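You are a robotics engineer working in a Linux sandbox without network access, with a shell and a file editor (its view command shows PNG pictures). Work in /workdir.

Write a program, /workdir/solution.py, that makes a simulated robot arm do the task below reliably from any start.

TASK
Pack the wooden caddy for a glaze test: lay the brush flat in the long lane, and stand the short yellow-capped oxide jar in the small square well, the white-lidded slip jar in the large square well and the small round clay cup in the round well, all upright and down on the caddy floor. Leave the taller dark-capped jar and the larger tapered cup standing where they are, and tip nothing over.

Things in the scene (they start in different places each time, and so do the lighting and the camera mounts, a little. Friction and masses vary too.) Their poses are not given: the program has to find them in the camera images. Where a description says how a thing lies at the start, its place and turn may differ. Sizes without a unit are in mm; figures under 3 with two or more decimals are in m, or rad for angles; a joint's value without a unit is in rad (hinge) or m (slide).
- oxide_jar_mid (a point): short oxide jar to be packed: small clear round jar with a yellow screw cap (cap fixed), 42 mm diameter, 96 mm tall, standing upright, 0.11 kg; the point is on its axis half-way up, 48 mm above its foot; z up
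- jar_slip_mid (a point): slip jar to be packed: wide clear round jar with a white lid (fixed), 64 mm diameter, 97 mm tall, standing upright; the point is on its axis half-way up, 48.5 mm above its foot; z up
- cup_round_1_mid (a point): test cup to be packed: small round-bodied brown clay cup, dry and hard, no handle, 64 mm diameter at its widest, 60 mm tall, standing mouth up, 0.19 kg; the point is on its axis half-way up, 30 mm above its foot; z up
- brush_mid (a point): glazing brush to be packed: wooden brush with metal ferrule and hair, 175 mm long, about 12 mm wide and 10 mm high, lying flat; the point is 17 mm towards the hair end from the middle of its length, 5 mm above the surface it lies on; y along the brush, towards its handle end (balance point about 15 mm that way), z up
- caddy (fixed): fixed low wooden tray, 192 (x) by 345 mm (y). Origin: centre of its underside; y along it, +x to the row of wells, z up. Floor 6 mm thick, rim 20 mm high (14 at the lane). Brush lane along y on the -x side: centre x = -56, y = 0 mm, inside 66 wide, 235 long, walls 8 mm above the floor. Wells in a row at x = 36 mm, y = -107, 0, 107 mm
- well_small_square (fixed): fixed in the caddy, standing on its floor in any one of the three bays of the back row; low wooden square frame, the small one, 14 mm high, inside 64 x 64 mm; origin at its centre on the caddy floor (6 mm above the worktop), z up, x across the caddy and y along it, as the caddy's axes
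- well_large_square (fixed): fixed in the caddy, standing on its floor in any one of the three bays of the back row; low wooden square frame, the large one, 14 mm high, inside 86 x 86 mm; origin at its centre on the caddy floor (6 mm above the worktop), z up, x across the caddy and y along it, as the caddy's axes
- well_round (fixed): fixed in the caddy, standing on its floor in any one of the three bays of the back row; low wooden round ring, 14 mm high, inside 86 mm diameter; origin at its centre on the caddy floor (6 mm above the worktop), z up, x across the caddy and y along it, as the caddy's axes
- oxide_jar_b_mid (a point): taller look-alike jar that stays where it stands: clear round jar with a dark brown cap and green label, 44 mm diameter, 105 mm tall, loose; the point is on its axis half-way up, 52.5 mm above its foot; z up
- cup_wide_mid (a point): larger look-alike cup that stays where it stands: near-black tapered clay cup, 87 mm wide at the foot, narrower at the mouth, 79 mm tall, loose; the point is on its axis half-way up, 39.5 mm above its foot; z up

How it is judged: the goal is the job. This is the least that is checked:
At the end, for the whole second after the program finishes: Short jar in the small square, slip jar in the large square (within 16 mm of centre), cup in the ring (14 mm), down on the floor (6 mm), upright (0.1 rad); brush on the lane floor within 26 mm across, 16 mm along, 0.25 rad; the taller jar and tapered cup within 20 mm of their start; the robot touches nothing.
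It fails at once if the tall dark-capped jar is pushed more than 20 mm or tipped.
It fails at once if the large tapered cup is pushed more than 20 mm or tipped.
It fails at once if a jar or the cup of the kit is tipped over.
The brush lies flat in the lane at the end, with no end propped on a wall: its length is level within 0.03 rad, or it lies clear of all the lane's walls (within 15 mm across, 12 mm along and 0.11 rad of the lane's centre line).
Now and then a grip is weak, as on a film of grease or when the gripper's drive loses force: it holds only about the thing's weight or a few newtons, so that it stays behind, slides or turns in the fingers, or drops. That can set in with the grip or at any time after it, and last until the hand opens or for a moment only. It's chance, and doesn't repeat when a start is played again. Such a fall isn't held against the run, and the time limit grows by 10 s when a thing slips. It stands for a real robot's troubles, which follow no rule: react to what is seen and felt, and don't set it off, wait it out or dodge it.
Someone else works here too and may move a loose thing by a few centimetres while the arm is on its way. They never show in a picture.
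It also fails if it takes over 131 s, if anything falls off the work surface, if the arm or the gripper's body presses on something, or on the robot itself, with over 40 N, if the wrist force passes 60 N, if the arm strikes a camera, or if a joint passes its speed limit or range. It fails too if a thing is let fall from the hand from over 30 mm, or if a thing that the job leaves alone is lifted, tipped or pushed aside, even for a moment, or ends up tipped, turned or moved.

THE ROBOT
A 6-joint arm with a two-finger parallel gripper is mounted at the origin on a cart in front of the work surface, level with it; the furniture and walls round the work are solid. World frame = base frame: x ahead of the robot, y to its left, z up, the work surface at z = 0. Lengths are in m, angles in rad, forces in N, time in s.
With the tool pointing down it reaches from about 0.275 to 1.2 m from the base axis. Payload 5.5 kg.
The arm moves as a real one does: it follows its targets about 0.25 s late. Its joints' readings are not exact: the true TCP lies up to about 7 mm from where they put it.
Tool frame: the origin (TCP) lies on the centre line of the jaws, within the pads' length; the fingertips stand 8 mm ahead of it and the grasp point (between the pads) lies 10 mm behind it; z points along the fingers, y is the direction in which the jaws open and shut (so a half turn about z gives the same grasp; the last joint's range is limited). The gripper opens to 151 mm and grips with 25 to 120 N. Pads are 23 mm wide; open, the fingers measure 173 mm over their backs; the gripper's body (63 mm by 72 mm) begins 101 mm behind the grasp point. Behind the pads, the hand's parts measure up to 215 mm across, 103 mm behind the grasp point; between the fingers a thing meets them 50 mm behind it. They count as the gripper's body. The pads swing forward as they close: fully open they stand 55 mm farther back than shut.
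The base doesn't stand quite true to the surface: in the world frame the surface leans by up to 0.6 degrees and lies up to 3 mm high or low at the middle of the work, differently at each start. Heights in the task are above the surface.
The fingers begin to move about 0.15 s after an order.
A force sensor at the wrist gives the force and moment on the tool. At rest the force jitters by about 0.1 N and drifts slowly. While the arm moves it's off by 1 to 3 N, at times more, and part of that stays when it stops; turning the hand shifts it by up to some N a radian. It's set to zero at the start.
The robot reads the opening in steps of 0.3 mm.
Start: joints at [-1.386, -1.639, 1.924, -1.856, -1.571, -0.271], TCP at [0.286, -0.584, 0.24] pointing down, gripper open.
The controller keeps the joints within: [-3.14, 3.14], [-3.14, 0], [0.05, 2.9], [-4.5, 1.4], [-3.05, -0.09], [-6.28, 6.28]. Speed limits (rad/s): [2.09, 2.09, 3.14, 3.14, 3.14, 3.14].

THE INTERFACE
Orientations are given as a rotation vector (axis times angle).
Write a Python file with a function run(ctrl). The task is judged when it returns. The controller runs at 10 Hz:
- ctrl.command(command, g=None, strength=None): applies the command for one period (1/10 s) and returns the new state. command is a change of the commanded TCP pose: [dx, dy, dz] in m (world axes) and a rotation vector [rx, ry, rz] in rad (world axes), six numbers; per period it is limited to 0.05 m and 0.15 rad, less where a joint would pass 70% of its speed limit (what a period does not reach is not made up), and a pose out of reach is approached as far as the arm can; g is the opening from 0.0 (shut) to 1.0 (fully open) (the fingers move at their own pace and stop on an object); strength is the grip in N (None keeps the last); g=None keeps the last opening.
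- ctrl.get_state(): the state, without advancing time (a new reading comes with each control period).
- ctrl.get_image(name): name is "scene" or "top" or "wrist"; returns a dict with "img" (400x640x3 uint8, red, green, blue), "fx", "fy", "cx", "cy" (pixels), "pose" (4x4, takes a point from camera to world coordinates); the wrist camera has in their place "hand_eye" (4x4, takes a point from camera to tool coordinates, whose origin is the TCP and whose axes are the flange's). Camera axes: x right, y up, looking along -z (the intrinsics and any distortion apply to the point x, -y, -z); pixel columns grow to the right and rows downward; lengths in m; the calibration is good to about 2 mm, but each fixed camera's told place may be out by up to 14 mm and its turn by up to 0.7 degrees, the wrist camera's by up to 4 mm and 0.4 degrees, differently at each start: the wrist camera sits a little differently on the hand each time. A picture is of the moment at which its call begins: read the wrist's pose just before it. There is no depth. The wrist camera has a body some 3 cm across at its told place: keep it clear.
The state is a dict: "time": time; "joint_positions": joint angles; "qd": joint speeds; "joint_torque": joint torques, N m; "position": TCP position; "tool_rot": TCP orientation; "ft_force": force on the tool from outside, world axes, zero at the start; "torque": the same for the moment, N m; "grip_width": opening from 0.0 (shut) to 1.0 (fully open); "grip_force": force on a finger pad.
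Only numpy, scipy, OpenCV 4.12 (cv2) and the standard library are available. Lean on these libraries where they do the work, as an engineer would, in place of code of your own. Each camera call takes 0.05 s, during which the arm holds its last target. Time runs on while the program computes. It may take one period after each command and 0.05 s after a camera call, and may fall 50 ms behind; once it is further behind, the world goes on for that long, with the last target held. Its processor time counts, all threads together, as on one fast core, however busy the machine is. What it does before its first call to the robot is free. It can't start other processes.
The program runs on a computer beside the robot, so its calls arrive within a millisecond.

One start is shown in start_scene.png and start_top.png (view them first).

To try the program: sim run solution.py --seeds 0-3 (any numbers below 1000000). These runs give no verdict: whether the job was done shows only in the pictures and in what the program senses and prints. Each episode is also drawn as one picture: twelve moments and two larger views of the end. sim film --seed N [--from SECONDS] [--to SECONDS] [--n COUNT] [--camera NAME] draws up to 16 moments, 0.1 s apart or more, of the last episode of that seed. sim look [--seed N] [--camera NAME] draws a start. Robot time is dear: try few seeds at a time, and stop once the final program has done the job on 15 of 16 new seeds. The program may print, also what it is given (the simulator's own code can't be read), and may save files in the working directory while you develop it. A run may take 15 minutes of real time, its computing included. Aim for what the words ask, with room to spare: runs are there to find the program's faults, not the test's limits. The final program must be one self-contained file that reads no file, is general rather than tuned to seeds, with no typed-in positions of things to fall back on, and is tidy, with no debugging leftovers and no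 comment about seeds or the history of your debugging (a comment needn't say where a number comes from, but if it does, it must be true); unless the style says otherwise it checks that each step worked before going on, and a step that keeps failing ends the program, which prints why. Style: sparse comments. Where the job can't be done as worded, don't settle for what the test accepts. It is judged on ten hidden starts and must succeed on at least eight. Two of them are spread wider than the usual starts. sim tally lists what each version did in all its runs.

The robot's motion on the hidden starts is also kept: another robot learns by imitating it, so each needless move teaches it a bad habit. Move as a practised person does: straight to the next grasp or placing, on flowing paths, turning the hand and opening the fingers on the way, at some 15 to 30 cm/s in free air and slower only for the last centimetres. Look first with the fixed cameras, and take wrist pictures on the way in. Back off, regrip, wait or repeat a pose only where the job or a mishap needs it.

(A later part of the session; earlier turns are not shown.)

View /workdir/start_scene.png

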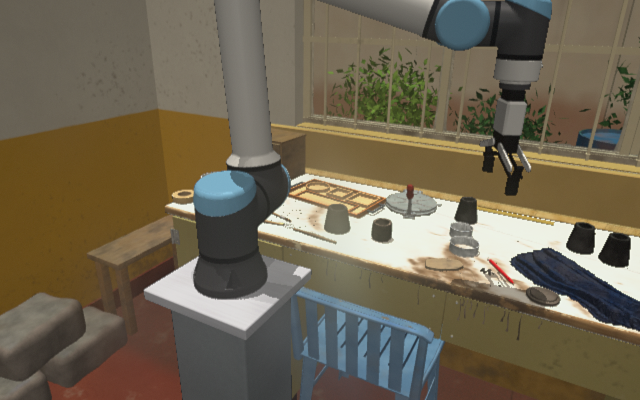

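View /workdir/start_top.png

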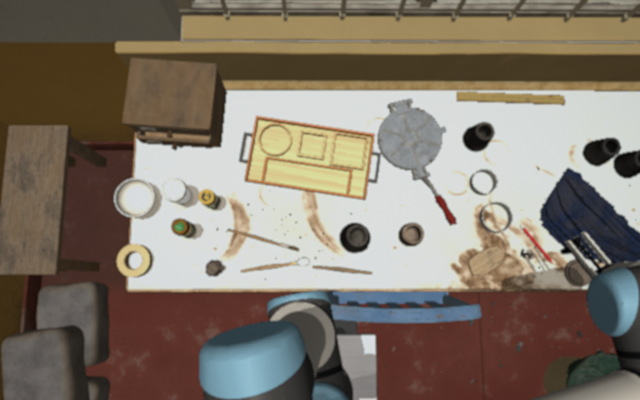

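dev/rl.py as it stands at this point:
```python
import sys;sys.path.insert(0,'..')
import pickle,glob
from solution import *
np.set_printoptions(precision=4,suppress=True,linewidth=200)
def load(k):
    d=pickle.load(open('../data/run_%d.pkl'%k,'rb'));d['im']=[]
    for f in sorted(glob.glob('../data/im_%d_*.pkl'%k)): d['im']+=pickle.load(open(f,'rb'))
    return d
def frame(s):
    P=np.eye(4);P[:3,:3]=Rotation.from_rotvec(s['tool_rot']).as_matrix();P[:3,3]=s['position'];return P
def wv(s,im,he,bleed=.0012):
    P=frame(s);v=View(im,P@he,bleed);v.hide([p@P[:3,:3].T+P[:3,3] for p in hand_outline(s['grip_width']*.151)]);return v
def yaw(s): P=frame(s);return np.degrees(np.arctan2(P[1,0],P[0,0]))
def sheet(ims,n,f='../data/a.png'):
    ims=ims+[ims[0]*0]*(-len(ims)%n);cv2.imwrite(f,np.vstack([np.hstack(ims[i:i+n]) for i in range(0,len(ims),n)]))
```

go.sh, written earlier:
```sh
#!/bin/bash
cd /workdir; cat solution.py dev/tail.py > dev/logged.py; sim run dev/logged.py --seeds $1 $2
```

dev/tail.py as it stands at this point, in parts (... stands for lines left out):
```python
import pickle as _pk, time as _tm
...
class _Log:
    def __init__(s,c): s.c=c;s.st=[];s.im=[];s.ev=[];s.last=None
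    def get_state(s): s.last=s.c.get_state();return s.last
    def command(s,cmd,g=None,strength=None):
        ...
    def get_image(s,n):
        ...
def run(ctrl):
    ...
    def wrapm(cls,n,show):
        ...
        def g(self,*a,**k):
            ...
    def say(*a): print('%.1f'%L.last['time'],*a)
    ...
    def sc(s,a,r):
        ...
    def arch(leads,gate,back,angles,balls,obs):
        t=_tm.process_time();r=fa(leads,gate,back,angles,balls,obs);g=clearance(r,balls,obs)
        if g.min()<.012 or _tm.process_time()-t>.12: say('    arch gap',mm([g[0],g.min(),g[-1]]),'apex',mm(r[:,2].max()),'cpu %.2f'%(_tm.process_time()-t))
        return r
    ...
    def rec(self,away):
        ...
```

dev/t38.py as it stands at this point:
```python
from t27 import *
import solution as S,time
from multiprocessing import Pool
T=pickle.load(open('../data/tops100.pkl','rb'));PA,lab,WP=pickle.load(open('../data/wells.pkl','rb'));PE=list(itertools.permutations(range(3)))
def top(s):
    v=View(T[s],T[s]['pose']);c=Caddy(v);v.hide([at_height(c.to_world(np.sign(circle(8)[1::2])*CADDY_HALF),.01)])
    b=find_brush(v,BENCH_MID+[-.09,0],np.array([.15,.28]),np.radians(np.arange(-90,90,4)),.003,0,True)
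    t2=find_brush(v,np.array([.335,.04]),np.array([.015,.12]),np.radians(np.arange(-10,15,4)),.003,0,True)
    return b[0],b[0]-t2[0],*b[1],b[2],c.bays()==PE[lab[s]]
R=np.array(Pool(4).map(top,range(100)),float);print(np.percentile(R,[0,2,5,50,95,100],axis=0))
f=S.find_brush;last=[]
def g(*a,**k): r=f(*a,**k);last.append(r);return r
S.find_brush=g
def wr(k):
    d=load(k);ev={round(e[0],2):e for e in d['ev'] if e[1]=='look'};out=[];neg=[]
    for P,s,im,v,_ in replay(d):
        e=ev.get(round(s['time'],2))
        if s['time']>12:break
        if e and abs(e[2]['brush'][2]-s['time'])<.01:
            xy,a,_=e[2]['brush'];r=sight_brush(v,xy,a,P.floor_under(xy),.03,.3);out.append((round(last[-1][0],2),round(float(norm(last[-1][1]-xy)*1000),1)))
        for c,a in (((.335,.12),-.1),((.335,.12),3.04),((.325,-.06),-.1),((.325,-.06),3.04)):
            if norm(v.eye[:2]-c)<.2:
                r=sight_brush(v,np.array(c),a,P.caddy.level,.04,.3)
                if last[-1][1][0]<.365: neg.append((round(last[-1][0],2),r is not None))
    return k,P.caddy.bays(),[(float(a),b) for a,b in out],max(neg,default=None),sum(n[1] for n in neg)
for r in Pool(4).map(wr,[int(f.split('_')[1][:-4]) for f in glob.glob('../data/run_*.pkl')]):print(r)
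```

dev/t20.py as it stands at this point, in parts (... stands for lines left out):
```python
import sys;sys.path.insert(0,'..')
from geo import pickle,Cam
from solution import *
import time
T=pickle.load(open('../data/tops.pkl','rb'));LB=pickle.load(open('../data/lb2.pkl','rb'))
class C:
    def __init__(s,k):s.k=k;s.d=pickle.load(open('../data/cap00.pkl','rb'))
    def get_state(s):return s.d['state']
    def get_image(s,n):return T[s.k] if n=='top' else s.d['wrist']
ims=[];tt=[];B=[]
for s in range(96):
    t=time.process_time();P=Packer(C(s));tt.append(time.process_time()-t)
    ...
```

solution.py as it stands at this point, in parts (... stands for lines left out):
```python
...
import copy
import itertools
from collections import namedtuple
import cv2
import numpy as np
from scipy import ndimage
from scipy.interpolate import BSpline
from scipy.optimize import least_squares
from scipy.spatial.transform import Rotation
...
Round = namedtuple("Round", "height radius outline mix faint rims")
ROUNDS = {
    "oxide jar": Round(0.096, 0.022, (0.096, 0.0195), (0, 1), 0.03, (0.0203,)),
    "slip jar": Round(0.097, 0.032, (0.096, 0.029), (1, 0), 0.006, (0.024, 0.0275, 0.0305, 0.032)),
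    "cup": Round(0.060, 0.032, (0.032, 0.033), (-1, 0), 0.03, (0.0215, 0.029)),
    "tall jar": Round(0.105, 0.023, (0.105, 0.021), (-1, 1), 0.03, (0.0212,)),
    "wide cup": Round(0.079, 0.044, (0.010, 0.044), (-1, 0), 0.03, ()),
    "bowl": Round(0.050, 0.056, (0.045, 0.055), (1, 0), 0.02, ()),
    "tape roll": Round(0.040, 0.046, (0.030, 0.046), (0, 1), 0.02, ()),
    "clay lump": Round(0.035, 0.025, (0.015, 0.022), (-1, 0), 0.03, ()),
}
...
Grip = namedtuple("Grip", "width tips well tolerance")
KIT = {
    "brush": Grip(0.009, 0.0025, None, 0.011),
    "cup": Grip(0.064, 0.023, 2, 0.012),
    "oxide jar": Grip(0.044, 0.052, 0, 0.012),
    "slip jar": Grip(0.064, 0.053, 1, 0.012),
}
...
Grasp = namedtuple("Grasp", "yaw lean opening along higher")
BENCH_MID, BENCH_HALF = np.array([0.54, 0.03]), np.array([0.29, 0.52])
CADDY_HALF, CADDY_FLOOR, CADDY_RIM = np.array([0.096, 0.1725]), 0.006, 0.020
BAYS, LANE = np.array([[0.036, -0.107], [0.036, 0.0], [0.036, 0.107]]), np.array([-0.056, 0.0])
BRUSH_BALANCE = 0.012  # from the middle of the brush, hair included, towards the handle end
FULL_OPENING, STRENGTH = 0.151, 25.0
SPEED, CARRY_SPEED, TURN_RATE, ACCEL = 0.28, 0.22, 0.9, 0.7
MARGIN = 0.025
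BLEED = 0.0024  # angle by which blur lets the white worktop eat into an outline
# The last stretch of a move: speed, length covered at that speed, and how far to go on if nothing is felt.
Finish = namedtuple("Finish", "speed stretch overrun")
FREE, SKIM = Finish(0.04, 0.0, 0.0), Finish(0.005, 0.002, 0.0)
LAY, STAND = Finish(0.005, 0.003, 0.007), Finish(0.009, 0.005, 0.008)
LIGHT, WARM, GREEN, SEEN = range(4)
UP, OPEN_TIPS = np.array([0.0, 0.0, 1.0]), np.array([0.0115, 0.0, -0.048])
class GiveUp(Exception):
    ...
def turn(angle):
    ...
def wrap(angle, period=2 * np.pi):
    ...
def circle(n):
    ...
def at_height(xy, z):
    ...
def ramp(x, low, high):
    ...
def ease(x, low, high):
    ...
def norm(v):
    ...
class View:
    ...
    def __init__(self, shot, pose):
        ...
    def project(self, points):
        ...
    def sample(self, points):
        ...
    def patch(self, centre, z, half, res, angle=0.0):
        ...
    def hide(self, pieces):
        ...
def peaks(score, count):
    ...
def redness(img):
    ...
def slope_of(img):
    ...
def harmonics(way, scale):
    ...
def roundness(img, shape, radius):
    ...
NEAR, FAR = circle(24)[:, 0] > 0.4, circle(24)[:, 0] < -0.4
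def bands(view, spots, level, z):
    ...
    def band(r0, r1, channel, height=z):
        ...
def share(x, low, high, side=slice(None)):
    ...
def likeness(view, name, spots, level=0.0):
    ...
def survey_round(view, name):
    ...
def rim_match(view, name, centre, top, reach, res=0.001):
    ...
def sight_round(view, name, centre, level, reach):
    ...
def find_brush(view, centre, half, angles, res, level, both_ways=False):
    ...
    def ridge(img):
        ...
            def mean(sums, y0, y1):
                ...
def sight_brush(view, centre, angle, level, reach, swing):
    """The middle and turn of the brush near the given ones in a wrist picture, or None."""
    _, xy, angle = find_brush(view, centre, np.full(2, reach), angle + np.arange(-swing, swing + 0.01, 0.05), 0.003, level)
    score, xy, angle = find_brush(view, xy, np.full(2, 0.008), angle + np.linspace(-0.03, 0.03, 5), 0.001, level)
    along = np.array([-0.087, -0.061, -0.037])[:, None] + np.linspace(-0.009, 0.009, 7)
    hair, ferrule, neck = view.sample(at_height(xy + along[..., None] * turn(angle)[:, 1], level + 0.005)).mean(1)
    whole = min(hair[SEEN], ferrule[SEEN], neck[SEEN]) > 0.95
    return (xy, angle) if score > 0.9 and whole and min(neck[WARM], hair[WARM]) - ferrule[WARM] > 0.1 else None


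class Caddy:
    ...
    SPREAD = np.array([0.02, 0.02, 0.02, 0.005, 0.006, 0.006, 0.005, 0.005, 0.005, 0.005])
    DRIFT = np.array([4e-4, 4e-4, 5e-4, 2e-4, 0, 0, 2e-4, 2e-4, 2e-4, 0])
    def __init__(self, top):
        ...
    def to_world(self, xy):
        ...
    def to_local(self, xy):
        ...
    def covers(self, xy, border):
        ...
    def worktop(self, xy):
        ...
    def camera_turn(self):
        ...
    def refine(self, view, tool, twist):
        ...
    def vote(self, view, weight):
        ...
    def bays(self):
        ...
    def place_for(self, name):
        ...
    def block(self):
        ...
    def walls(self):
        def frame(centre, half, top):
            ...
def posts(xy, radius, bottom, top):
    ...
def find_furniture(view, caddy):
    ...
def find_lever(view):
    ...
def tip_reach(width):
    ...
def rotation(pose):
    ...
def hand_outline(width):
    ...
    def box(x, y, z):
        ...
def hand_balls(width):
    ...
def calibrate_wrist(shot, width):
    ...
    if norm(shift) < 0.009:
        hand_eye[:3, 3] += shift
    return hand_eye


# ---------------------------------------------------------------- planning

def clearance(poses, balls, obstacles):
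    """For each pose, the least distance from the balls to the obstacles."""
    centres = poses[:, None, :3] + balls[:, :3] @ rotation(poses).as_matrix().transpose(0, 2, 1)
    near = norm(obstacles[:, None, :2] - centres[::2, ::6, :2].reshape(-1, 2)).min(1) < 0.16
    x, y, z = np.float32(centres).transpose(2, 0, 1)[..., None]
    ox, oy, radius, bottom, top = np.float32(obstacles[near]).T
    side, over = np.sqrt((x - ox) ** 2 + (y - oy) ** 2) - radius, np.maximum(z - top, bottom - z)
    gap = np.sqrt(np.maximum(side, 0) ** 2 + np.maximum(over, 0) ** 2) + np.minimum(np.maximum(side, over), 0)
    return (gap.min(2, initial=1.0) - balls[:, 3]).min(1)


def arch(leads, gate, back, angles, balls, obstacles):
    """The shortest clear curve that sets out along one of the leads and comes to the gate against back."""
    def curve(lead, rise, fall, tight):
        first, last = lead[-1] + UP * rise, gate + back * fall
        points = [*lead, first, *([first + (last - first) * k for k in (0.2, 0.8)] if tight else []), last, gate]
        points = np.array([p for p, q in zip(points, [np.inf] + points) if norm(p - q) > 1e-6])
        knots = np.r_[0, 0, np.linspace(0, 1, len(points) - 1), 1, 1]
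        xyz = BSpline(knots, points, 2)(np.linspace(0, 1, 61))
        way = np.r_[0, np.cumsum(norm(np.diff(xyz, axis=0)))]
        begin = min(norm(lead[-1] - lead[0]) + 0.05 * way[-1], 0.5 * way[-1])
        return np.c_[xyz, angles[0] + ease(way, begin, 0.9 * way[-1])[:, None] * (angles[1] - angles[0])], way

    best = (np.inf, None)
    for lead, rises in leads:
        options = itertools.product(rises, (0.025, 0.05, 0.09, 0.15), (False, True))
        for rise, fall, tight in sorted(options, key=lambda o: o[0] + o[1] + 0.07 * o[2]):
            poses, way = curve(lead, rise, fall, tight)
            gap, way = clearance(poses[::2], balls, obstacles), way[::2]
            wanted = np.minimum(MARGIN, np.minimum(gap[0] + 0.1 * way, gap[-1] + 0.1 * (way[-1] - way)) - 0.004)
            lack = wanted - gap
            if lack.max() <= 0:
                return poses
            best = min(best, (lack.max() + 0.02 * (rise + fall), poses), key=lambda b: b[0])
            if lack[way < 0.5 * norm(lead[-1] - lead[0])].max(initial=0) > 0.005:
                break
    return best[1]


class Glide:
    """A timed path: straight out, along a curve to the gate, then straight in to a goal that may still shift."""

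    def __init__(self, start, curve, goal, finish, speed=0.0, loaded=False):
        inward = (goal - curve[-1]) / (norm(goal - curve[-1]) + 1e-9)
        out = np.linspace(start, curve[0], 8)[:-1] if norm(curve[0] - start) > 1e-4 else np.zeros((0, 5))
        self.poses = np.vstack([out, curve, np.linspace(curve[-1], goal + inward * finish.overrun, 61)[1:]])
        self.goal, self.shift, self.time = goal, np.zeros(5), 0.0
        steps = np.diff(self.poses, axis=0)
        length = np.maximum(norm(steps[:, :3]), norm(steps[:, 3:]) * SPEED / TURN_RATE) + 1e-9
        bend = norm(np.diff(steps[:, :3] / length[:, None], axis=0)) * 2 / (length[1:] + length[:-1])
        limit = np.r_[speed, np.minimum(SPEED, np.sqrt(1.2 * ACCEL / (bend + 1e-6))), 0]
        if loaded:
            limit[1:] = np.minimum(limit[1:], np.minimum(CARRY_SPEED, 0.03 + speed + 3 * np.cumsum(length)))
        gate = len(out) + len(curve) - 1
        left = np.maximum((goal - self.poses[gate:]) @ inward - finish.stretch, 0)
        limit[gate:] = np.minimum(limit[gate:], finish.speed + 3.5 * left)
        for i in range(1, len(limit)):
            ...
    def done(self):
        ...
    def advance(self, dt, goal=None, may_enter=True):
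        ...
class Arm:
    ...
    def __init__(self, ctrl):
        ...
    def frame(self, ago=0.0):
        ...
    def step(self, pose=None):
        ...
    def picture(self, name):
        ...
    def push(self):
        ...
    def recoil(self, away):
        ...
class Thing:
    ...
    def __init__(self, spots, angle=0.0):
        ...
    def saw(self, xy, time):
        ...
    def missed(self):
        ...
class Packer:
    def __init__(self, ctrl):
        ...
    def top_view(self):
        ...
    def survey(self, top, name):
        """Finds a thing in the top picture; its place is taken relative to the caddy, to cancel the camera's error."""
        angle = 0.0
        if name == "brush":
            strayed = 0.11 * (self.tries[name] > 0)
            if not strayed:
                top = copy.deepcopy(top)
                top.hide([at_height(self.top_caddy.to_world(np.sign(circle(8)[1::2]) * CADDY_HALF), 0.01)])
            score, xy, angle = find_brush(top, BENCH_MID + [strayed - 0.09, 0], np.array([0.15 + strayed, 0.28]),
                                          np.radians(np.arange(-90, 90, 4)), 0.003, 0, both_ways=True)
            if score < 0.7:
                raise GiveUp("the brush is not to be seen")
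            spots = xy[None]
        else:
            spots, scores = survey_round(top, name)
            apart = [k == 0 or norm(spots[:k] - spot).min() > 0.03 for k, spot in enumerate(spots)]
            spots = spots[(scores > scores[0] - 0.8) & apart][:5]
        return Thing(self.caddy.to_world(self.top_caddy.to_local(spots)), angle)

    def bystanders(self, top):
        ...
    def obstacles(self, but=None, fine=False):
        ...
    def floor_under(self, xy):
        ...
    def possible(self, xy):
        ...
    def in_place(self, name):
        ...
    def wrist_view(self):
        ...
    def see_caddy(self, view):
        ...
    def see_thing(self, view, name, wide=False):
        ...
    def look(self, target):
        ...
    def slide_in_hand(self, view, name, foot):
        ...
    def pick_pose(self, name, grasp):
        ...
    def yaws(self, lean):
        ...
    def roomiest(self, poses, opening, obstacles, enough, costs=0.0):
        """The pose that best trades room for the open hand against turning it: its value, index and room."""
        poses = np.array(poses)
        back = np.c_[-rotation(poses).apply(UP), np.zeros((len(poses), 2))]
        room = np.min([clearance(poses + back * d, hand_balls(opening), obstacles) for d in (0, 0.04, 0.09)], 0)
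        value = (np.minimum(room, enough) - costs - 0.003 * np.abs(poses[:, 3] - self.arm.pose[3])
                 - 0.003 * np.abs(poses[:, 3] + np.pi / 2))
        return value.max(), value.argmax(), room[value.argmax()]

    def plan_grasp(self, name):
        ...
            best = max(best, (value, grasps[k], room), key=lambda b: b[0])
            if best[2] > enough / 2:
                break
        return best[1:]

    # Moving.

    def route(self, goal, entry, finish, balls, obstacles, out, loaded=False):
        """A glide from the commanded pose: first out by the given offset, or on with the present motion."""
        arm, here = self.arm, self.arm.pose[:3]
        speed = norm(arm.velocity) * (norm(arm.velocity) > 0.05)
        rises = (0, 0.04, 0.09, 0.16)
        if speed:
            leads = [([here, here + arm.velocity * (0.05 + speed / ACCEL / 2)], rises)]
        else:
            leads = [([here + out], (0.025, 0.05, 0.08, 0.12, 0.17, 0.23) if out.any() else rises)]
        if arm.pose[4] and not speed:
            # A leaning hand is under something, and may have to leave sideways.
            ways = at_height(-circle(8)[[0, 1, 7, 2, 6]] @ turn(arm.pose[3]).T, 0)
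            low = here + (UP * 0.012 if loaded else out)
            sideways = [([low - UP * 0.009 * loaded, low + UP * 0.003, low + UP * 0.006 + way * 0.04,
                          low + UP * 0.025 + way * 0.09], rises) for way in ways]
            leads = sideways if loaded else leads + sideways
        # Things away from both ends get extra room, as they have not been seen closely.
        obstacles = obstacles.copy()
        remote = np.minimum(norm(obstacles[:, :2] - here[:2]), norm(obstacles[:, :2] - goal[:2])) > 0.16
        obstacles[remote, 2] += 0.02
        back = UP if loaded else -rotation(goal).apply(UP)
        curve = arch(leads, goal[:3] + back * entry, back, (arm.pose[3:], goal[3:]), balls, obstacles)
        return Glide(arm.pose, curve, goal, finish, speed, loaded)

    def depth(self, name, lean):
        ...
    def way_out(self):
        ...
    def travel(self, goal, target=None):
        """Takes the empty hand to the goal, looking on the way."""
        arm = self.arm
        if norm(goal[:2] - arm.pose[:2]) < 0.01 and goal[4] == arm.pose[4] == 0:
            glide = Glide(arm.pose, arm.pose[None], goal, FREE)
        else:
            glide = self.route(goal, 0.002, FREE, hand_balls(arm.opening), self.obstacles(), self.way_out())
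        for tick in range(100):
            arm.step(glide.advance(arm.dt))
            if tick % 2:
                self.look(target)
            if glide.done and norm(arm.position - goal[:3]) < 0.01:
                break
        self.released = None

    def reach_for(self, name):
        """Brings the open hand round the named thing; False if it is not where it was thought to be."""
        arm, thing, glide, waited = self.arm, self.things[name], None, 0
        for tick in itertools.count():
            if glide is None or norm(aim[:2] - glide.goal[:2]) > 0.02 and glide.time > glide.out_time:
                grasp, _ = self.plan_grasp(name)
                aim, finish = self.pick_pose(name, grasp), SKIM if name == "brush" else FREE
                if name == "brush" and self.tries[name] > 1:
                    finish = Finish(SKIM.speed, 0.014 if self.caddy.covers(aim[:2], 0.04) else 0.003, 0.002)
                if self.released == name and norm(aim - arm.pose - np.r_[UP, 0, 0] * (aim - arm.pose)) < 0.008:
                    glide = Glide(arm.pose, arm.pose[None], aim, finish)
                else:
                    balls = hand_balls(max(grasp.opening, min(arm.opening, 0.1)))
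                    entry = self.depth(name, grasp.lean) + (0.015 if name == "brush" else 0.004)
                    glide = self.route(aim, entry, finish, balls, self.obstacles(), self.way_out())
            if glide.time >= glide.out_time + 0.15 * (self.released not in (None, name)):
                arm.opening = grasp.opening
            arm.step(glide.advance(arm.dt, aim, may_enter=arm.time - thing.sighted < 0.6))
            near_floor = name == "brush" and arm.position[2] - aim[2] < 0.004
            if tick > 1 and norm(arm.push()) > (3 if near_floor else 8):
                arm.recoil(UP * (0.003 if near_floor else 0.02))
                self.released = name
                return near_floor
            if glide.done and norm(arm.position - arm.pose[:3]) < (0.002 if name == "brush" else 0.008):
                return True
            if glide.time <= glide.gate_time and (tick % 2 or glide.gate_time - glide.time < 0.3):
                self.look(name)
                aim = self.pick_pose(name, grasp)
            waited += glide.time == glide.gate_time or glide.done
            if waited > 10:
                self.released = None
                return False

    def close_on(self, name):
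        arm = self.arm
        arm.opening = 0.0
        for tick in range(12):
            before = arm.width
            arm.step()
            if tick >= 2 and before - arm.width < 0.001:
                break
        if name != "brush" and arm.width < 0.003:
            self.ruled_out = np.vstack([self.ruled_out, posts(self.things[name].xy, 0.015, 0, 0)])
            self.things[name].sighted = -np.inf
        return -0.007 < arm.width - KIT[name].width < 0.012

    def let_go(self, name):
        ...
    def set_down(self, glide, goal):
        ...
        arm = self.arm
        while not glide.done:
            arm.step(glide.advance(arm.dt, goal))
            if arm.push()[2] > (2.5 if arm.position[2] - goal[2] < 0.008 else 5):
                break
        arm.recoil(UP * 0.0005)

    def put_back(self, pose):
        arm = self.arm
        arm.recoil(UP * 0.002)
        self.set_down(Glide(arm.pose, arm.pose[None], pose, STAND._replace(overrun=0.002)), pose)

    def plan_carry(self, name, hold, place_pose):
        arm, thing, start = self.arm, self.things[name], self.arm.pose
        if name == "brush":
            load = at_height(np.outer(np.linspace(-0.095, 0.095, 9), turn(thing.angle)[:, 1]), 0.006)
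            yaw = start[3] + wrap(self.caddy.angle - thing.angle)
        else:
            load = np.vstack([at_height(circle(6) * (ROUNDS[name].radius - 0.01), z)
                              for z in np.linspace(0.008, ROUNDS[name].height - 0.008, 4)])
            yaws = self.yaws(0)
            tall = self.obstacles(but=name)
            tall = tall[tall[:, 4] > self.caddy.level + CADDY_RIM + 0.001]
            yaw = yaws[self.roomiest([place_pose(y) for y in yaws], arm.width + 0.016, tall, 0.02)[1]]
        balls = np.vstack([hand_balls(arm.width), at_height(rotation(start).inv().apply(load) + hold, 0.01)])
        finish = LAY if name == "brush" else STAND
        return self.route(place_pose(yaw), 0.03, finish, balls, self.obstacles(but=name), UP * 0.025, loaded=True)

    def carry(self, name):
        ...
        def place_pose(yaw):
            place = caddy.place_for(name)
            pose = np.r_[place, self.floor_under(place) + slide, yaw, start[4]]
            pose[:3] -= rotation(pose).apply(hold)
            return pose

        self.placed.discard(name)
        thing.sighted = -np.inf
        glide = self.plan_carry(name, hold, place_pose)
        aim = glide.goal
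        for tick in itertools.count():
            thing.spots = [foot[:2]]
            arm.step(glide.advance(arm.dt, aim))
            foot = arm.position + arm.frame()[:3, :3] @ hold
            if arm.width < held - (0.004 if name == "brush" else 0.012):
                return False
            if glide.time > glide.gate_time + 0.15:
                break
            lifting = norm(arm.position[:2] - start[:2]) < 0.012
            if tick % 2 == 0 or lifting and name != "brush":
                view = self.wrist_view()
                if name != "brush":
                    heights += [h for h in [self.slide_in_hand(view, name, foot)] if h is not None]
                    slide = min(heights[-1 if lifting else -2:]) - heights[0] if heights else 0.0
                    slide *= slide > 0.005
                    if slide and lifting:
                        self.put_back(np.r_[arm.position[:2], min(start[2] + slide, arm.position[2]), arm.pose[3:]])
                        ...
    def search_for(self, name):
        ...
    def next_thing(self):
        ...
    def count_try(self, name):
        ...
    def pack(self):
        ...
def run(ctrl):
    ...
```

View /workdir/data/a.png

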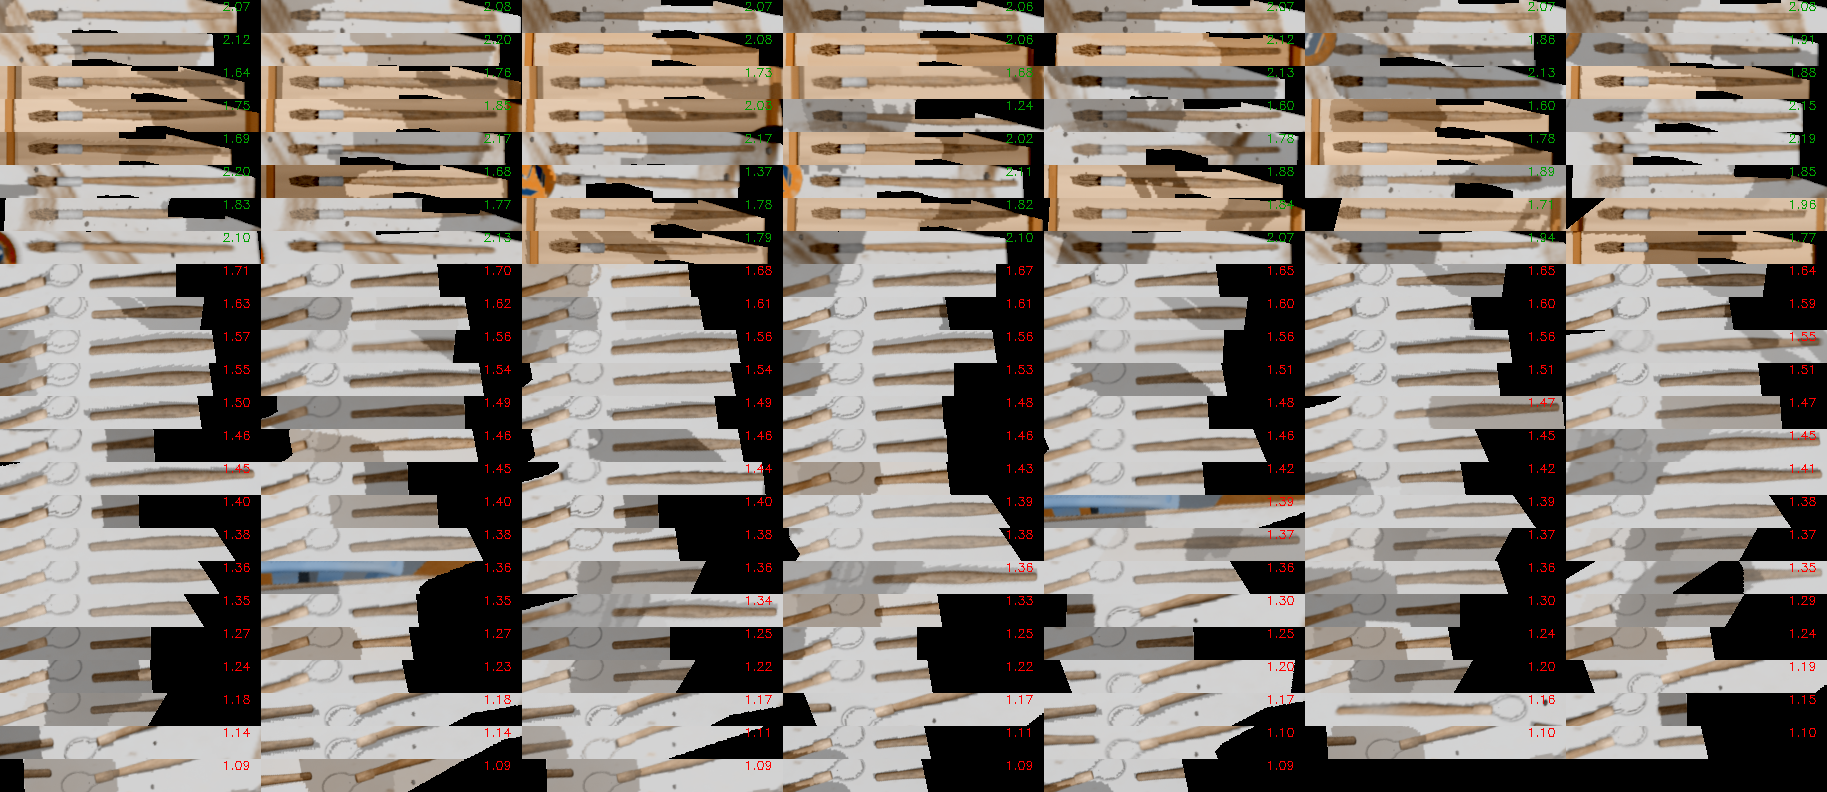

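```bash
cd /workdir/dev; cat > t40.py <<'E'
from rl import *
O=pickle.load(open('../data/br.pkl','rb'));y=np.array([o[0] for o in O]);sc=np.array([o[1] for o in O]);L=np.array([o[2][15:18].mean(0) for o in O]);Sd=np.array([(o[2][5]+o[2][27])/2 for o in O])
def w(c,h=3,A=L): return A[:,130+c-h:130+c+h+1].mean(1)
for hc,nc in((-87,-37),(-82,-41),(-80,-43),(-79,-45)):
    f=np.minimum(w(hc)[:,1],w(nc)[:,1])-w(-61,6)[:,1];print(hc,nc,np.sort(f[y])[:5],np.sort(f[~y])[::-1][[0,1,2,5,10,20]])
f=(w(-61,6,Sd)-w(-61,6))[:,0];print(np.sort(f[y])[:5],np.sort(f[~y])[::-1][[0,1,2,5,10,20]])
f=(w(-112,4)-w(-112,4,Sd))[:,1];print(np.sort(f[y])[-5:],np.sort(f[~y])[[0,1,2,5,10,20]])
f=np.minimum(w(-80)[:,1],w(-43)[:,1])-w(-61,6)[:,1];print(np.c_[sc,f][~y&(f>.08)],np.c_[sc,f][y&((f<.25)|(sc<1.5))])
E
python t40.py
```

```text
-87 -37 [0.1954 0.2089 0.2352 0.2526 0.2617] [0.4702 0.3448 0.3209 0.2591 0.251  0.2392]
-82 -41 [0.2063 0.2135 0.2559 0.2573 0.2616] [0.4284 0.3418 0.2809 0.0987 0.0782 0.0691]
-80 -43 [0.1977 0.2119 0.2485 0.2519 0.2625] [0.3427 0.3163 0.2766 0.0674 0.0135 0.0067]
-79 -45 [0.1863 0.2038 0.241  0.2429 0.253 ] [0.3405 0.2753 0.2722 0.0495 0.0042 0.0023]
[-0.5827 -0.3492 -0.072  -0.0605 -0.0559] [0.8836 0.839  0.5161 0.3323 0.2227 0.1773]
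[0.0678 0.1012 0.1353 0.1839 0.2138] [-0.3917 -0.383  -0.3771 -0.2384 -0.2357 -0.2248]
[[0.9343 0.2474]
 [0.9001 0.2512]
 [1.3609 0.3427]
 [1.3887 0.3163]
 [0.9964 0.2766]] [[1.9085 0.2485]
 [1.2396 0.1977]
 [1.6017 0.2119]
 [1.3653 0.4584]]
```

```bash
cd /workdir/dev; python - <<'E'
from rl import *
for k,a,b in((83450,12.9,15.3),(95926,4.4,6.9)):
  d=load(k);z=None
  pos=np.array(d['im'][0][1]['position'])
  for c,g,s in d['st']:
    pos=pos+c[:3]
    if a<s['time']<b: print('%.2f'%s['time'],'cmd %.1f'%(pos[2]*1000),(s['position']*1000).round(1),'w %.1f gf %.1f'%(s['grip_width']*151,s['grip_force']),s['ft_force'].round(1),[round(e[2]*1000,1) for e in d['ev'] if e[1]=='slide' and e[0]==s['time'] and e[2]])
E
```

```text
12.99 cmd 25.7 [325.3 370.5  26.4] w 61.2 gf 24.9 [-2.9 -2.  11.3] []
13.09 cmd 25.7 [325.4 370.6  26.4] w 61.2 gf 25.1 [-3.1 -2.2 13.4] []
13.19 cmd 27.7 [325.4 370.6  26.2] w 61.2 gf 26.9 [1.1 0.4 2.6] [1.2]
13.34 cmd 32.7 [324.9 370.3  26.9] w 61.5 gf 16.4 [ 0.7  0.  -0.8] [1.2]
13.49 cmd 42.4 [324.8 370.2  30. ] w 61.5 gf 12.1 [-0.8 -0.2 -0.9] [4.5]
13.64 cmd 57.9 [324.9 370.3  36.8] w 60.3 gf 16.0 [-0.1 -0.4 -0.2] [12.4]
13.79 cmd 38.8 [325.1 370.3  47. ] w 59.5 gf 29.2 [ 0.2 -0.1 -1.4] []
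13.89 cmd 38.0 [325.3 370.4  46.6] w 59.5 gf 29.2 [ 0.  -0.3 -2.5] []
13.99 cmd 37.1 [324.9 370.2  42.9] w 59.5 gf 29.2 [-0.8  0.2 -3.1] []
14.09 cmd 36.2 [324.7 370.2  40.2] w 59.5 gf 29.2 [-0.3  0.1 -2.9] []
14.19 cmd 35.3 [324.7 370.2  38.2] w 59.5 gf 29.2 [-0.2 -0.1 -2.5] []
14.29 cmd 34.8 [325.3 370.5  37.5] w 59.5 gf 31.8 [-5.3 -3.  21.9] []
14.39 cmd 38.0 [326.1 371.   37.4] w 59.5 gf 32.7 [-6.9 -3.8 30.6] []
14.49 cmd 38.0 [326.1 371.   37.6] w 59.5 gf 30.7 [-1.1  0.  12.4] []
14.59 cmd 38.0 [325.5 370.6  37.4] w 65.9 gf 0.0 [-0.1 -0.3 -0.3] []
14.69 cmd 38.0 [325.3 370.5  37.5] w 79.6 gf 0.0 [ 0.1 -0.  -0. ] []
14.79 cmd 38.0 [325.3 370.5  37.7] w 79.9 gf 0.0 [-0.1 -0.  -0.3] []
14.94 cmd 31.2 [325.4 370.5  37.7] w 79.9 gf 0.0 [ 0.3 -0.1 -0.2] []
15.04 cmd 26.3 [325.6 370.5  35.7] w 86.3 gf 0.0 [ 0.7 -0.4  0. ] []
15.14 cmd 25.7 [325.7 370.4  32.2] w 90.0 gf 0.0 [-0.2 -0.4 -0.8] []
15.24 cmd 25.7 [325.8 370.2  29.2] w 90.0 gf 0.0 [-0.7 -0.2 -0.3] []
4.45 cmd 25.7 [ 468.3 -154.5   26.3] w 61.2 gf 24.6 [-3.2  2.2 12.1] []
4.55 cmd 25.7 [ 468.3 -154.5   26.3] w 61.2 gf 24.7 [-3.6  2.4 14. ] []
4.65 cmd 27.7 [ 468.3 -154.5   26.1] w 61.2 gf 22.1 [ 0.2 -0.5 -0.3] [1.2]
4.80 cmd 32.7 [ 468.  -154.2   26.8] w 62.0 gf 6.1 [0.1 0.5 0.7] [1.7]
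4.95 cmd 42.4 [ 467.9 -154.1   30. ] w 61.7 gf 5.1 [-0.5  0.7 -0.2] [5.0]
5.10 cmd 55.5 [ 468.  -154.1   36.7] w 61.2 gf 7.0 [-0.3 -0.1 -1.4] [10.7]
5.25 cmd 38.7 [ 468.7 -153.9   46. ] w 59.8 gf 7.0 [-0.5 -0.2  1.8] []
5.35 cmd 37.8 [ 468.9 -154.1   45.8] w 59.8 gf 9.0 [-0.1  0.4  2.6] []
5.45 cmd 36.9 [ 468.6 -154.1   42.7] w 60.1 gf 8.2 [1.2 0.3 2.1] []
5.55 cmd 36.0 [ 468.3 -154.1   40.1] w 60.6 gf 7.0 [0.4 0.4 1.7] []
5.65 cmd 35.1 [ 468.3 -154.1   38.3] w 60.6 gf 7.0 [0.6 0.3 2. ] []
5.75 cmd 34.2 [ 468.2 -154.2   37. ] w 60.9 gf 7.0 [0.9 0.1 2.1] []
5.85 cmd 33.3 [ 468.2 -154.2   35.9] w 60.9 gf 7.0 [0.9 0.4 2. ] []
5.95 cmd 33.1 [ 468.2 -154.2   34.9] w 61.2 gf 7.0 [1.1 0.2 1.9] []
6.05 cmd 35.4 [ 468.2 -154.2   34.2] w 61.2 gf 7.0 [0.9 0.3 2. ] []
6.15 cmd 35.4 [ 468.1 -154.1   34.3] w 61.2 gf 6.7 [0.6 0.2 0.9] []
6.25 cmd 35.4 [ 468.2 -154.2   34.8] w 67.6 gf 0.0 [0.1 0.2 0.7] []
6.35 cmd 35.4 [ 468.2 -154.2   35.1] w 79.9 gf 0.0 [-0.   0.1  0.7] []
6.45 cmd 35.4 [ 468.2 -154.2   35.2] w 79.9 gf 0.0 [-0.2  0.2  0.2] []
6.60 cmd 29.1 [ 468.2 -154.2   35.2] w 79.9 gf 0.0 [-0.2  0.2  1. ] []
6.70 cmd 25.7 [ 468.2 -154.2   33.3] w 86.3 gf 0.0 [0.6 0.4 1.1] []
6.80 cmd 25.7 [ 468.  -154.1   30.4] w 90.0 gf 0.0 [-0.5 -0.  -0.1] []
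```

```bash
cd /workdir && python - <<'E'
s=open('solution.py').read()
def rep(a,b):
    global s
    assert s.count(a)==1,(s.count(a),a)
    s=s.replace(a,b)
rep('''    along = np.array([-0.087, -0.061, -0.037])[:, None] + np.linspace(-0.009, 0.009, 7)
''','''    along = np.linspace([-0.083, -0.067, -0.046], [-0.077, -0.055, -0.040], 7).T
''')
rep("score > 0.9 and whole and min(neck[WARM], hair[WARM]) - ferrule[WARM] > 0.1 else","score > 1.15 and whole and min(neck[WARM], hair[WARM]) - ferrule[WARM] > 0.13 else")
rep("            if score < 0.7:","            if score < 0.9:")
rep("MARGIN = 0.025\n","MARGIN = 0.022\n")
i=s.index('def clearance');j=s.index('class Glide')
s=s[:i]+'''def clearance(poses, balls, obstacles):
    """The least distance from the balls to each obstacle near the poses, as pose x obstacle."""
    centres = poses[:, None, :3] + balls[..., :3] @ rotation(poses).as_matrix().transpose(0, 2, 1)
    near = norm(obstacles[:, None, :2] - centres[::2, ::6, :2].reshape(-1, 2)).min(1) < 0.16
    x, y, z = np.float32(centres).transpose(2, 0, 1)[..., None]
    ox, oy, radius, bottom, top = np.float32(obstacles[near]).T
    side, over = np.sqrt((x - ox) ** 2 + (y - oy) ** 2) - radius, np.maximum(z - top, bottom - z)
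    gap = np.sqrt(np.maximum(side, 0) ** 2 + np.maximum(over, 0) ** 2) + np.minimum(np.maximum(side, over), 0)
    return (gap - np.float32(balls[..., 3:])).min(1)


def as_followed(poses, way, n=36):
    """Evenly spaced poses along the path of an arm that follows late, and so cuts the corners."""
    even = np.linspace(0, way[-1], n)
    poses = np.column_stack([np.interp(even, way, column) for column in poses.T])
    poses = np.pad(poses, ((n, n), (0, 0)), "reflect", reflect_type="odd")
    return ndimage.gaussian_filter1d(poses, min(0.025 / even[1], n / 4), axis=0)[n:-n], even[:, None]


def arch(leads, gate, back, angles, hands, obstacles):
    """The shortest clear curve that sets out along one of the leads and comes to the gate against back.

    angles and hands each hold a pair: the hand's yaw and lean, and its balls, at the start and at the end.
    """
    def curve(lead, rise, fall, tight):
        first, last = lead[-1] + UP * rise, gate + back * fall
        points = [*lead, first, *([first + (last - first) * k for k in (0.2, 0.8)] if tight else []), last, gate]
        points = np.array([p for p, q in zip(points, [np.inf] + points) if norm(p - q) > 1e-6])
        knots = np.r_[0, 0, np.linspace(0, 1, len(points) - 1), 1, 1]
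        xyz = BSpline(knots, points, 2)(np.linspace(0, 1, 61))
        way = np.r_[0, np.cumsum(norm(np.diff(xyz, axis=0)))]
        begin = min(norm(lead[-1] - lead[0]) + 0.05 * way[-1], 0.5 * way[-1])
        return np.c_[xyz, angles[0] + ease(way, begin, 0.9 * way[-1])[:, None] * (angles[1] - angles[0])], way

    best = (np.inf, None)
    for lead, rises in leads:
        options = itertools.product(rises, (0.025, 0.05, 0.09, 0.15), (False, True))
        for rise, fall, tight in sorted(options, key=lambda o: o[0] + o[1] + 0.07 * o[2]):
            poses, way = curve(lead, rise, fall, tight)
            followed, way = as_followed(poses, way)
            gap = clearance(followed, hands[0] + ramp(way[..., None], 0.015, 0.07) * (hands[1] - hands[0]), obstacles)
            wanted = np.minimum(MARGIN, np.minimum(gap[0] + 0.1 * way, gap[-1] + 0.1 * (way[-1] - way))) - 0.004
            lack = (wanted - gap).max(1, initial=0)
            if not lack.any():
                return poses
            best = min(best, (lack.max() + 0.02 * (rise + fall), poses), key=lambda b: b[0])
            if lack[way[:, 0] < 0.5 * norm(lead[-1] - lead[0])].max(initial=0) > 0.005:
                break
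    return best[1]


'''+s[j:]
rep('''        room = np.min([clearance(poses + back * d, hand_balls(opening), obstacles) for d in (0, 0.04, 0.09)], 0)
''','''        gaps = [clearance(poses + back * d, hand_balls(opening), obstacles) for d in (0, 0.04, 0.09)]
        room = np.hstack(gaps).min(1, initial=1.0)
''')
rep("def route(self, goal, entry, finish, balls, obstacles, out, loaded=False):","def route(self, goal, entry, finish, hands, obstacles, out, loaded=False):")
rep("(arm.pose[3:], goal[3:]), balls, obstacles)","(arm.pose[3:], goal[3:]), hands, obstacles)")
rep("FREE, hand_balls(arm.opening), self.obstacles(), self.way_out())","FREE, [hand_balls(arm.opening)] * 2, self.obstacles(), self.way_out())")
rep('''                    balls = hand_balls(max(grasp.opening, min(arm.opening, 0.1)))
''','''                    hands = hand_balls(arm.width), hand_balls(grasp.opening)
''')
rep("self.route(aim, entry, finish, balls, self","self.route(aim, entry, finish, hands, self")
rep("0.03, finish, balls, self.obstacles(but=name)","0.03, finish, [balls] * 2, self.obstacles(but=name)")
rep("return -0.007 < arm.width - KIT[name].width < 0.012","return arm.width > 0.002 and abs(arm.width - KIT[name].width) < 0.012")
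rep('''        arm.recoil(UP * 0.002)
        self.set_down(Glide(arm.pose, arm.pose[None], pose, STAND._replace(overrun=0.002)), pose)
''','''        arm.recoil(UP * 0.007)
        pose = np.r_[arm.pose[:2], min(height, arm.pose[2] - 0.004), arm.pose[3:]]
        self.set_down(Glide(arm.pose, arm.pose[None], pose, STAND._replace(overrun=0.003)), pose)
''')
rep("def put_back(self, pose):","def put_back(self, height):")
rep("self.put_back(np.r_[arm.position[:2], min(start[2] + slide, arm.position[2]), arm.pose[3:]])","self.put_back(start[2] + slide)")
open('solution.py','w').write(s)
t=open('dev/tail.py').read()
t=t.replace("g=clearance(r,balls,obs)","w=np.r_[0,np.cumsum(norm(np.diff(r[:,:3],axis=0)))];f,w=as_followed(r,w);g=clearance(f,balls[0]+ramp(w[...,None],.015,.07)*(balls[1]-balls[0]),obs).min(1,initial=1)").replace("if g.min()<.012 or _tm.process_time()-t>.12","if g.min()<.005 or _tm.process_time()-t>.1 or r[:,2].max()>.2 and r[0,2]<.2")
open('dev/tail.py','w').write(t)
E
cat > dev/t41.py <<'E'
import sys;sys.path.insert(0,'..')
import pickle,time
from solution import *
import solution as S
from multiprocessing import Pool
T=pickle.load(open('../data/tops100.pkl','rb'));D=pickle.load(open('../data/cap00.pkl','rb'))
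class C:
    def __init__(s,k):s.k=k
    def get_state(s):return D['state']
    def get_image(s,n):return T[s.k] if n=='top' else D['wrist']
fa=S.arch;log=[]
def ar(leads,gate,back,angles,balls,obs):
    t=time.process_time();r=fa(leads,gate,back,angles,balls,obs);t=time.process_time()-t
    w=np.r_[0,np.cumsum(norm(np.diff(r[:,:3],axis=0)))];f,w=as_followed(r,w);g=clearance(f,balls[0]+ramp(w[...,None],.015,.07)*(balls[1]-balls[0]),obs).min(1,initial=1)
    log.append([t,g[0],g.min(),g[-1],r[:,2].max(),w[-1,0]/norm(r[-1,:3]-r[0,:3])]);return r
S.arch=ar
def work(k):
    P=Packer(C(k));a=P.arm;out=[];a.state=dict(a.state)
    while (n:=P.next_thing()):
        g,_=P.plan_grasp(n);aim=P.pick_pose(n,g);th=P.things[n]
        gl=P.route(aim,P.depth(n,g.lean)+(.015 if n=='brush' else .004),FREE,(hand_balls(a.width),hand_balls(g.opening)),P.obstacles(),P.way_out());out.append((k,n,'reach',*log[-1],gl.times[-1],g.lean))
        a.pose=aim;a.state['grip_width']=KIT[n].width/.151;foot=at_height(th.xy,0);hold=rotation(aim).inv().apply(foot-aim[:3])*[1,0,1]
        def pp(y):
            p=np.r_[P.caddy.place_for(n),.006,y,aim[4]];p[:3]-=rotation(p).apply(hold);return p
        gl=P.plan_carry(n,hold,pp);out.append((k,n,'carry',*log[-1],gl.times[-1],g.lean));a.pose=gl.goal;th.spots=[P.caddy.place_for(n)];th.angle=P.caddy.angle;P.placed.add(n);P.released=n;a.state['grip_width']+=.016/.151
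    return out
O=sum(Pool(4).map(work,range(100)),[]);np.set_printoptions(precision=3,suppress=True,linewidth=170)
for kind in('reach','carry'):
  for n in KIT:
    A=np.array([o[3:] for o in O if o[1:3]==(n,kind)]);print(kind,n,'med',np.median(A,0),'p90',np.percentile(A,90,0)[[0,4,5,6]],'mingap',A[:,2].min().round(4))
for o in sorted(O,key=lambda o:o[5])[:14]:print(o[:3],np.array(o[3:]))
print([ (k,[o[1] for o in O if o[0]==k][::2]) for k in range(100) if [o[1] for o in O if o[0]==k][::2]!=list(KIT)])
E
cd dev; python t41.py
```

```text
reach brush med [0.006 0.22  0.021 0.044 0.251 1.021 3.403 0.   ] p90 [0.016 0.28  1.072 3.757] mingap 0.0079
reach cup med [0.004 0.013 0.013 0.023 0.103 1.083 2.25  0.   ] p90 [0.013 0.13  1.181 2.606] mingap 0.0134
reach oxide jar med [0.002 0.014 0.014 0.021 0.125 1.05  2.475 0.   ] p90 [0.005 0.143 1.111 2.953] mingap 0.0139
reach slip jar med [0.002 0.013 0.013 0.023 0.136 1.045 2.533 0.   ] p90 [0.013 0.175 1.152 3.01 ] mingap 0.0129
carry brush med [0.002 0.027 0.012 0.012 0.067 1.18  4.348 0.   ] p90 [0.041 0.148 1.705 4.995] mingap -0.0237
carry cup med [0.004 0.03  0.014 0.014 0.081 1.087 4.729 0.   ] p90 [0.064 0.171 1.333 5.434] mingap 0.0129
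carry oxide jar med [0.005 0.039 0.014 0.014 0.121 1.099 4.54  0.   ] p90 [0.06  0.204 1.285 5.223] mingap 0.0131
carry slip jar med [0.039 0.035 0.014 0.014 0.171 1.187 4.758 0.   ] p90 [0.099 0.218 1.367 5.496] mingap 0.0083
(65, 'brush', 'carry') [ 0.097 -0.022 -0.024  0.012  0.147  2.028  5.134  0.   ]
(46, 'brush', 'carry') [ 0.002 -0.002 -0.003  0.012  0.067  1.256  4.186  0.   ]
(9, 'brush', 'carry') [0.002 0.    0.    0.012 0.067 1.156 4.38  0.   ]
(22, 'brush', 'carry') [0.002 0.    0.    0.012 0.067 1.238 4.206 0.   ]
(7, 'brush', 'carry') [0.002 0.001 0.001 0.012 0.067 1.127 4.434 0.   ]
(35, 'brush', 'carry') [0.091 0.005 0.001 0.012 0.067 1.155 4.347 0.   ]
(39, 'brush', 'carry') [0.002 0.003 0.003 0.012 0.067 1.159 4.339 0.   ]
(58, 'brush', 'carry') [0.002 0.004 0.004 0.012 0.067 1.163 4.328 0.   ]
(80, 'brush', 'carry') [0.002 0.005 0.005 0.012 0.067 1.227 4.218 0.   ]
(76, 'brush', 'reach') [0.015 0.22  0.008 0.009 0.24  1.037 3.784 0.   ]
(18, 'slip jar', 'carry') [0.195 0.008 0.008 0.014 0.227 1.531 6.498 0.349]
(29, 'brush', 'carry') [0.002 0.009 0.009 0.012 0.067 1.132 4.486 0.   ]
(66, 'brush', 'carry') [0.002 0.009 0.009 0.012 0.067 1.22  4.495 0.   ]
(0, 'brush', 'carry') [0.002 0.009 0.009 0.012 0.067 1.169 4.424 0.   ]
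[]
```

```bash
cd /workdir && dev/go.sh 100,104-106
```

```text
seed 100: stopped at 5.82 s: the force at the wrist passed 60 N (5.82 s, 0.5 s of it while the program computed)
  peaks (forces smoothed over 0.04 s; joint_speed as a share of its limit): {'wrist_N': 62.82, 'joint_speed': 0.38}
  printed:
    5.3 reach brush True [422.5 178.3  10.5] [-75.   0.] lvl 0.5
    5.7   closed True 21.0 25.2
    log 95926
seed 104: ran (41.12 s, 0.52 s of it while the program computed)
  peaks (forces smoothed over 0.04 s; joint_speed as a share of its limit): {'wrist_N': 24.26, 'joint_speed': 0.37}
  printed:
    5.2 reach brush True [434.5 143.5  15.8] [-78.   0.] lvl 4.5
    5.6   closed True 7.0 24.7
    6.1   carry False lvl 4.3 Fz [-0. -0.  0. 19.  7.  2.  0.  1. -1.] gf 0.0 slides []
    the brush slipped in the hand
    9.4 reach brush True [435.3 143.   13.3] [-78.   0.] lvl 4.2
    9.8   closed True 7.3 25.0
    13.3   stop z 18.6 push [-3.2  0.5 10.6] gap -1.9
    13.7   carry True lvl 4.1 Fz [ 0. -0. -0. -0. 11. 16.  5. -0.  0.] gf 25.0 slides []
    16.1 reach cup True [448.2 322.   33.8] [-68.   0.] lvl 4.0
    16.6   closed True 61.2 25.2
    17.1   stop z 40.2 push [-0.1  0.7 -4.1] gap 0.0
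    18.2   stop z 40.5 push [-3.2 -1.  10. ] gap 1.0
    18.3   carry False lvl 4.0 Fz [-2. -2. -2. -2. -2. -2. -2.  8. 17.] gf 0.0 slides [1.5, 5.3]
    the cup slipped in the hand
    20.4 reach cup True [447.2 322.4  35.5] [-58.   0.] lvl 4.0
    20.9   closed True 60.9 25.2
    24.7   stop z 34.7 push [-4.9  0.1 18.1] gap 0.4
    25.1   carry True lvl 3.6 Fz [-2. -1. -1. -1. 17. 25. 11.  1.  0.] gf 27.0 slides [2.0, 12.0, 2.5, 2.6, 2.6, 2.8, 2.7, 2.6]
    27.8 reach oxide jar True [521.6 284.9  65.7] [-138.    0.] lvl 3.6
    28.3   closed True 42.2 25.6
    31.9   stop z 66.5 push [-2.2  0.4 10.6] gap -0.0
    32.3   carry True lvl 3.7 Fz [-2. -1. -1. -1.  9. 16.  5. -0. -0.] gf 25.7 slides [-0.4, -0.3, 0.0, -0.4, -0.2, -0.0]
    34.7 reach slip jar True [ 423.4 -150.2   62.2] [-128.    0.] lvl 3.7
    35.2   closed True 62.0 25.0
    38.3   stop z 63.5 push [-2.4  0.5  5.8] gap 0.2
    38.7   carry True lvl 3.7 Fz [-3. -3. -3. -3.  3.  9.  2.  0.  0.] gf 27.4 slides [1.6, 1.8, 1.1, 0.7, 0.9]
    the caddy is packed
    state [ 5.915e+02  4.480e+01 -1.309e+02  3.700e+00  2.800e+00  4.900e+00
      2.600e+00 -4.500e+00  1.100e+00  1.000e-01] bays (1, 0, 2) [34.09 36.74]
    final {'brush': ([0.1, 0.5], 13.9), 'cup': ([0.0, 0.6], 25.3), 'oxide jar': ([0.4, 0.2], 32.5), 'slip jar': ([-0.2, -1.0], 38.9)}
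    log 43210
seed 105: ran (37.86 s, 0.51 s of it while the program computed)
  peaks (forces smoothed over 0.04 s; joint_speed as a share of its limit): {'wrist_N': 19.2, 'joint_speed': 0.29}; upsets: ['oxide_jar was moved 29 mm at 2.4 s']
  printed:
    5.4 reach brush True [462.  -53.1  18. ] [-75.   0.] lvl 6.8
    5.8   closed True 7.3 25.0
    9.1   stop z 23.6 push [-3.2  0.5 11.2] gap 0.4
    9.5   carry True lvl 6.9 Fz [-0. -0.  0.  0. 11. 16.  7.  0.  0.] gf 25.0 slides []
    11.5 reach cup True [403.1 150.9  36.2] [-90.   0.] lvl 7.1
    12.0   closed True 61.2 25.2
    15.2   stop z 38.3 push [-3.7  0.5 13. ] gap 2.5
    15.6   carry True lvl 5.9 Fz [-2. -2. -2. -2. 11. 20.  7.  0.  0.] gf 26.9 slides [1.8, 1.8, 1.6, 1.7, 1.8, 1.7]
    18.5 reach oxide jar True [ 392.7 -210.8   70.7] [-120.    0.] lvl 5.8
    19.0   closed True 43.3 25.2
    19.0     arch gap [15.4 14.1 14.1] apex 301.0 cpu 0.12
    23.7   stop z 70.4 push [-2.6  0.1 10.3] gap 1.7
    24.1   carry True lvl 5.8 Fz [-1. -1. -1. -2.  9. 15.  6. -0. -0.] gf 25.8 slides [1.4, 1.9, 2.9, 3.1, 3.4, 2.7, 2.8, 1.7]
    27.3 reach slip jar True [418.1 371.8  65.9] [-70.   0.] lvl 6.2
    27.8   closed True 62.0 25.4
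    27.8     arch gap [29.2 13.7 13.7] apex 214.2 cpu 0.07
    28.4   stop z 71.6 push [ 1.6  0.8 -0.7] gap 0.0
    29.8   stop z 67.4 push [ 0.1  0.3 -0. ] gap -1.6
    29.9   carry False lvl 6.2 Fz [1. 1. 1. 1. 1. 1. 1. 1. 1.] gf 0.0 slides [-1.6, 0.8]
    the slip jar slipped in the hand
    30.6 reach slip jar True [418.1 372.2  66. ] [-70.   0.] lvl 6.2
    31.1   closed True 62.0 24.8
    31.1     arch gap [29.2 13.7 13.7] apex 214.2 cpu 0.09
    35.1   stop z 67.1 push [-3.1  0.4 11.8] gap 1.3
    35.5   carry True lvl 6.0 Fz [-3. -4. -4. -3.  9. 15.  7.  0.  0.] gf 27.4 slides [0.8, -1.8, 0.6, 1.4, -2.2, -1.8, -1.9, 0.0]
    the caddy is packed
    state [641.4  74.2  -1.5   6.   -2.9  -1.6  -1.9  -2.2   6.    4. ] bays (0, 2, 1) [33.62 36.24]
    final {'brush': ([0.7, -0.5], 9.7), 'cup': ([0.9, 0.6], 15.8), 'oxide jar': ([0.5, -2.5], 24.3), 'slip jar': ([1.2, 0.4], 35.7)}
    log 87035
seed 106: ran (33.21 s, 0.51 s of it while the program computed)
  peaks (forces smoothed over 0.04 s; joint_speed as a share of its limit): {'wrist_N': 16.95, 'joint_speed': 0.37}
  printed:
    5.1 reach brush True [411.7 129.7  17.2] [-81.   0.] lvl 6.4
    5.6   closed True 5.6 24.5
    8.8   stop z 24.1 push [-2.1  0.3  7.2] gap 1.2
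    9.2   carry True lvl 6.9 Fz [-0.  0. -0. -0.  7. 12.  4.  0.  1.] gf 23.6 slides []
    11.4 reach cup True [513.  266.6  38.2] [-51.   0.] lvl 6.0
    11.9   closed True 61.7 24.8
    14.9   stop z 38.7 push [-2.7 -0.4  9.5] gap 2.4
    15.3   carry True lvl 5.1 Fz [-2. -2. -2. -2.  8. 15.  5.  0.  0.] gf 27.1 slides [3.3, 3.5, 3.4, 3.6, 3.3]
    17.9 reach oxide jar True [471.1 -97.8  64.6] [-121.    0.] lvl 5.4
    18.4   closed True 46.7 25.1
    21.6   stop z 69.6 push [-2.2 -0.5  5.9] gap 0.9
    22.0   carry True lvl 5.6 Fz [-1. -1. -1. -1.  5. 12.  3.  0.  0.] gf 25.9 slides [1.0, 1.0, 0.6, 0.5, 1.0]
    25.2 reach slip jar True [476.4 395.4  65.5] [-121.    0.] lvl 5.6
    25.7   closed True 62.0 25.5
    30.4   stop z 66.3 push [-0.4  1.4  6.1] gap 0.8
    30.8   carry True lvl 5.9 Fz [-4. -3. -3. -4.  3. 10.  2.  1.  1.] gf 27.5 slides [-1.8, -1.8, -1.8, -1.1, -1.3, -1.7, -1.8, -0.8]
    the caddy is packed
    state [ 6.479e+02  1.570e+01 -1.480e+01  5.700e+00  9.900e+00  7.200e+00
     -5.700e+00 -4.200e+00 -3.200e+00 -1.000e-01] bays (1, 0, 2) [26.64 28.04]
    final {'brush': ([2.3, -0.3], 9.4), 'cup': ([-0.4, 1.7], 15.5), 'oxide jar': ([-0.1, -0.2], 22.2), 'slip jar': ([1.2, 1.1], 31.0)}
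    log 10815
seed 100 drawn, picture: /workdir/pics/film_32_100.png
seed 104 drawn, picture: /workdir/pics/film_32_104.png
seed 105 drawn, picture: /workdir/pics/film_32_105.png
seed 106 drawn, picture: /workdir/pics/film_32_106.png
4 run
```

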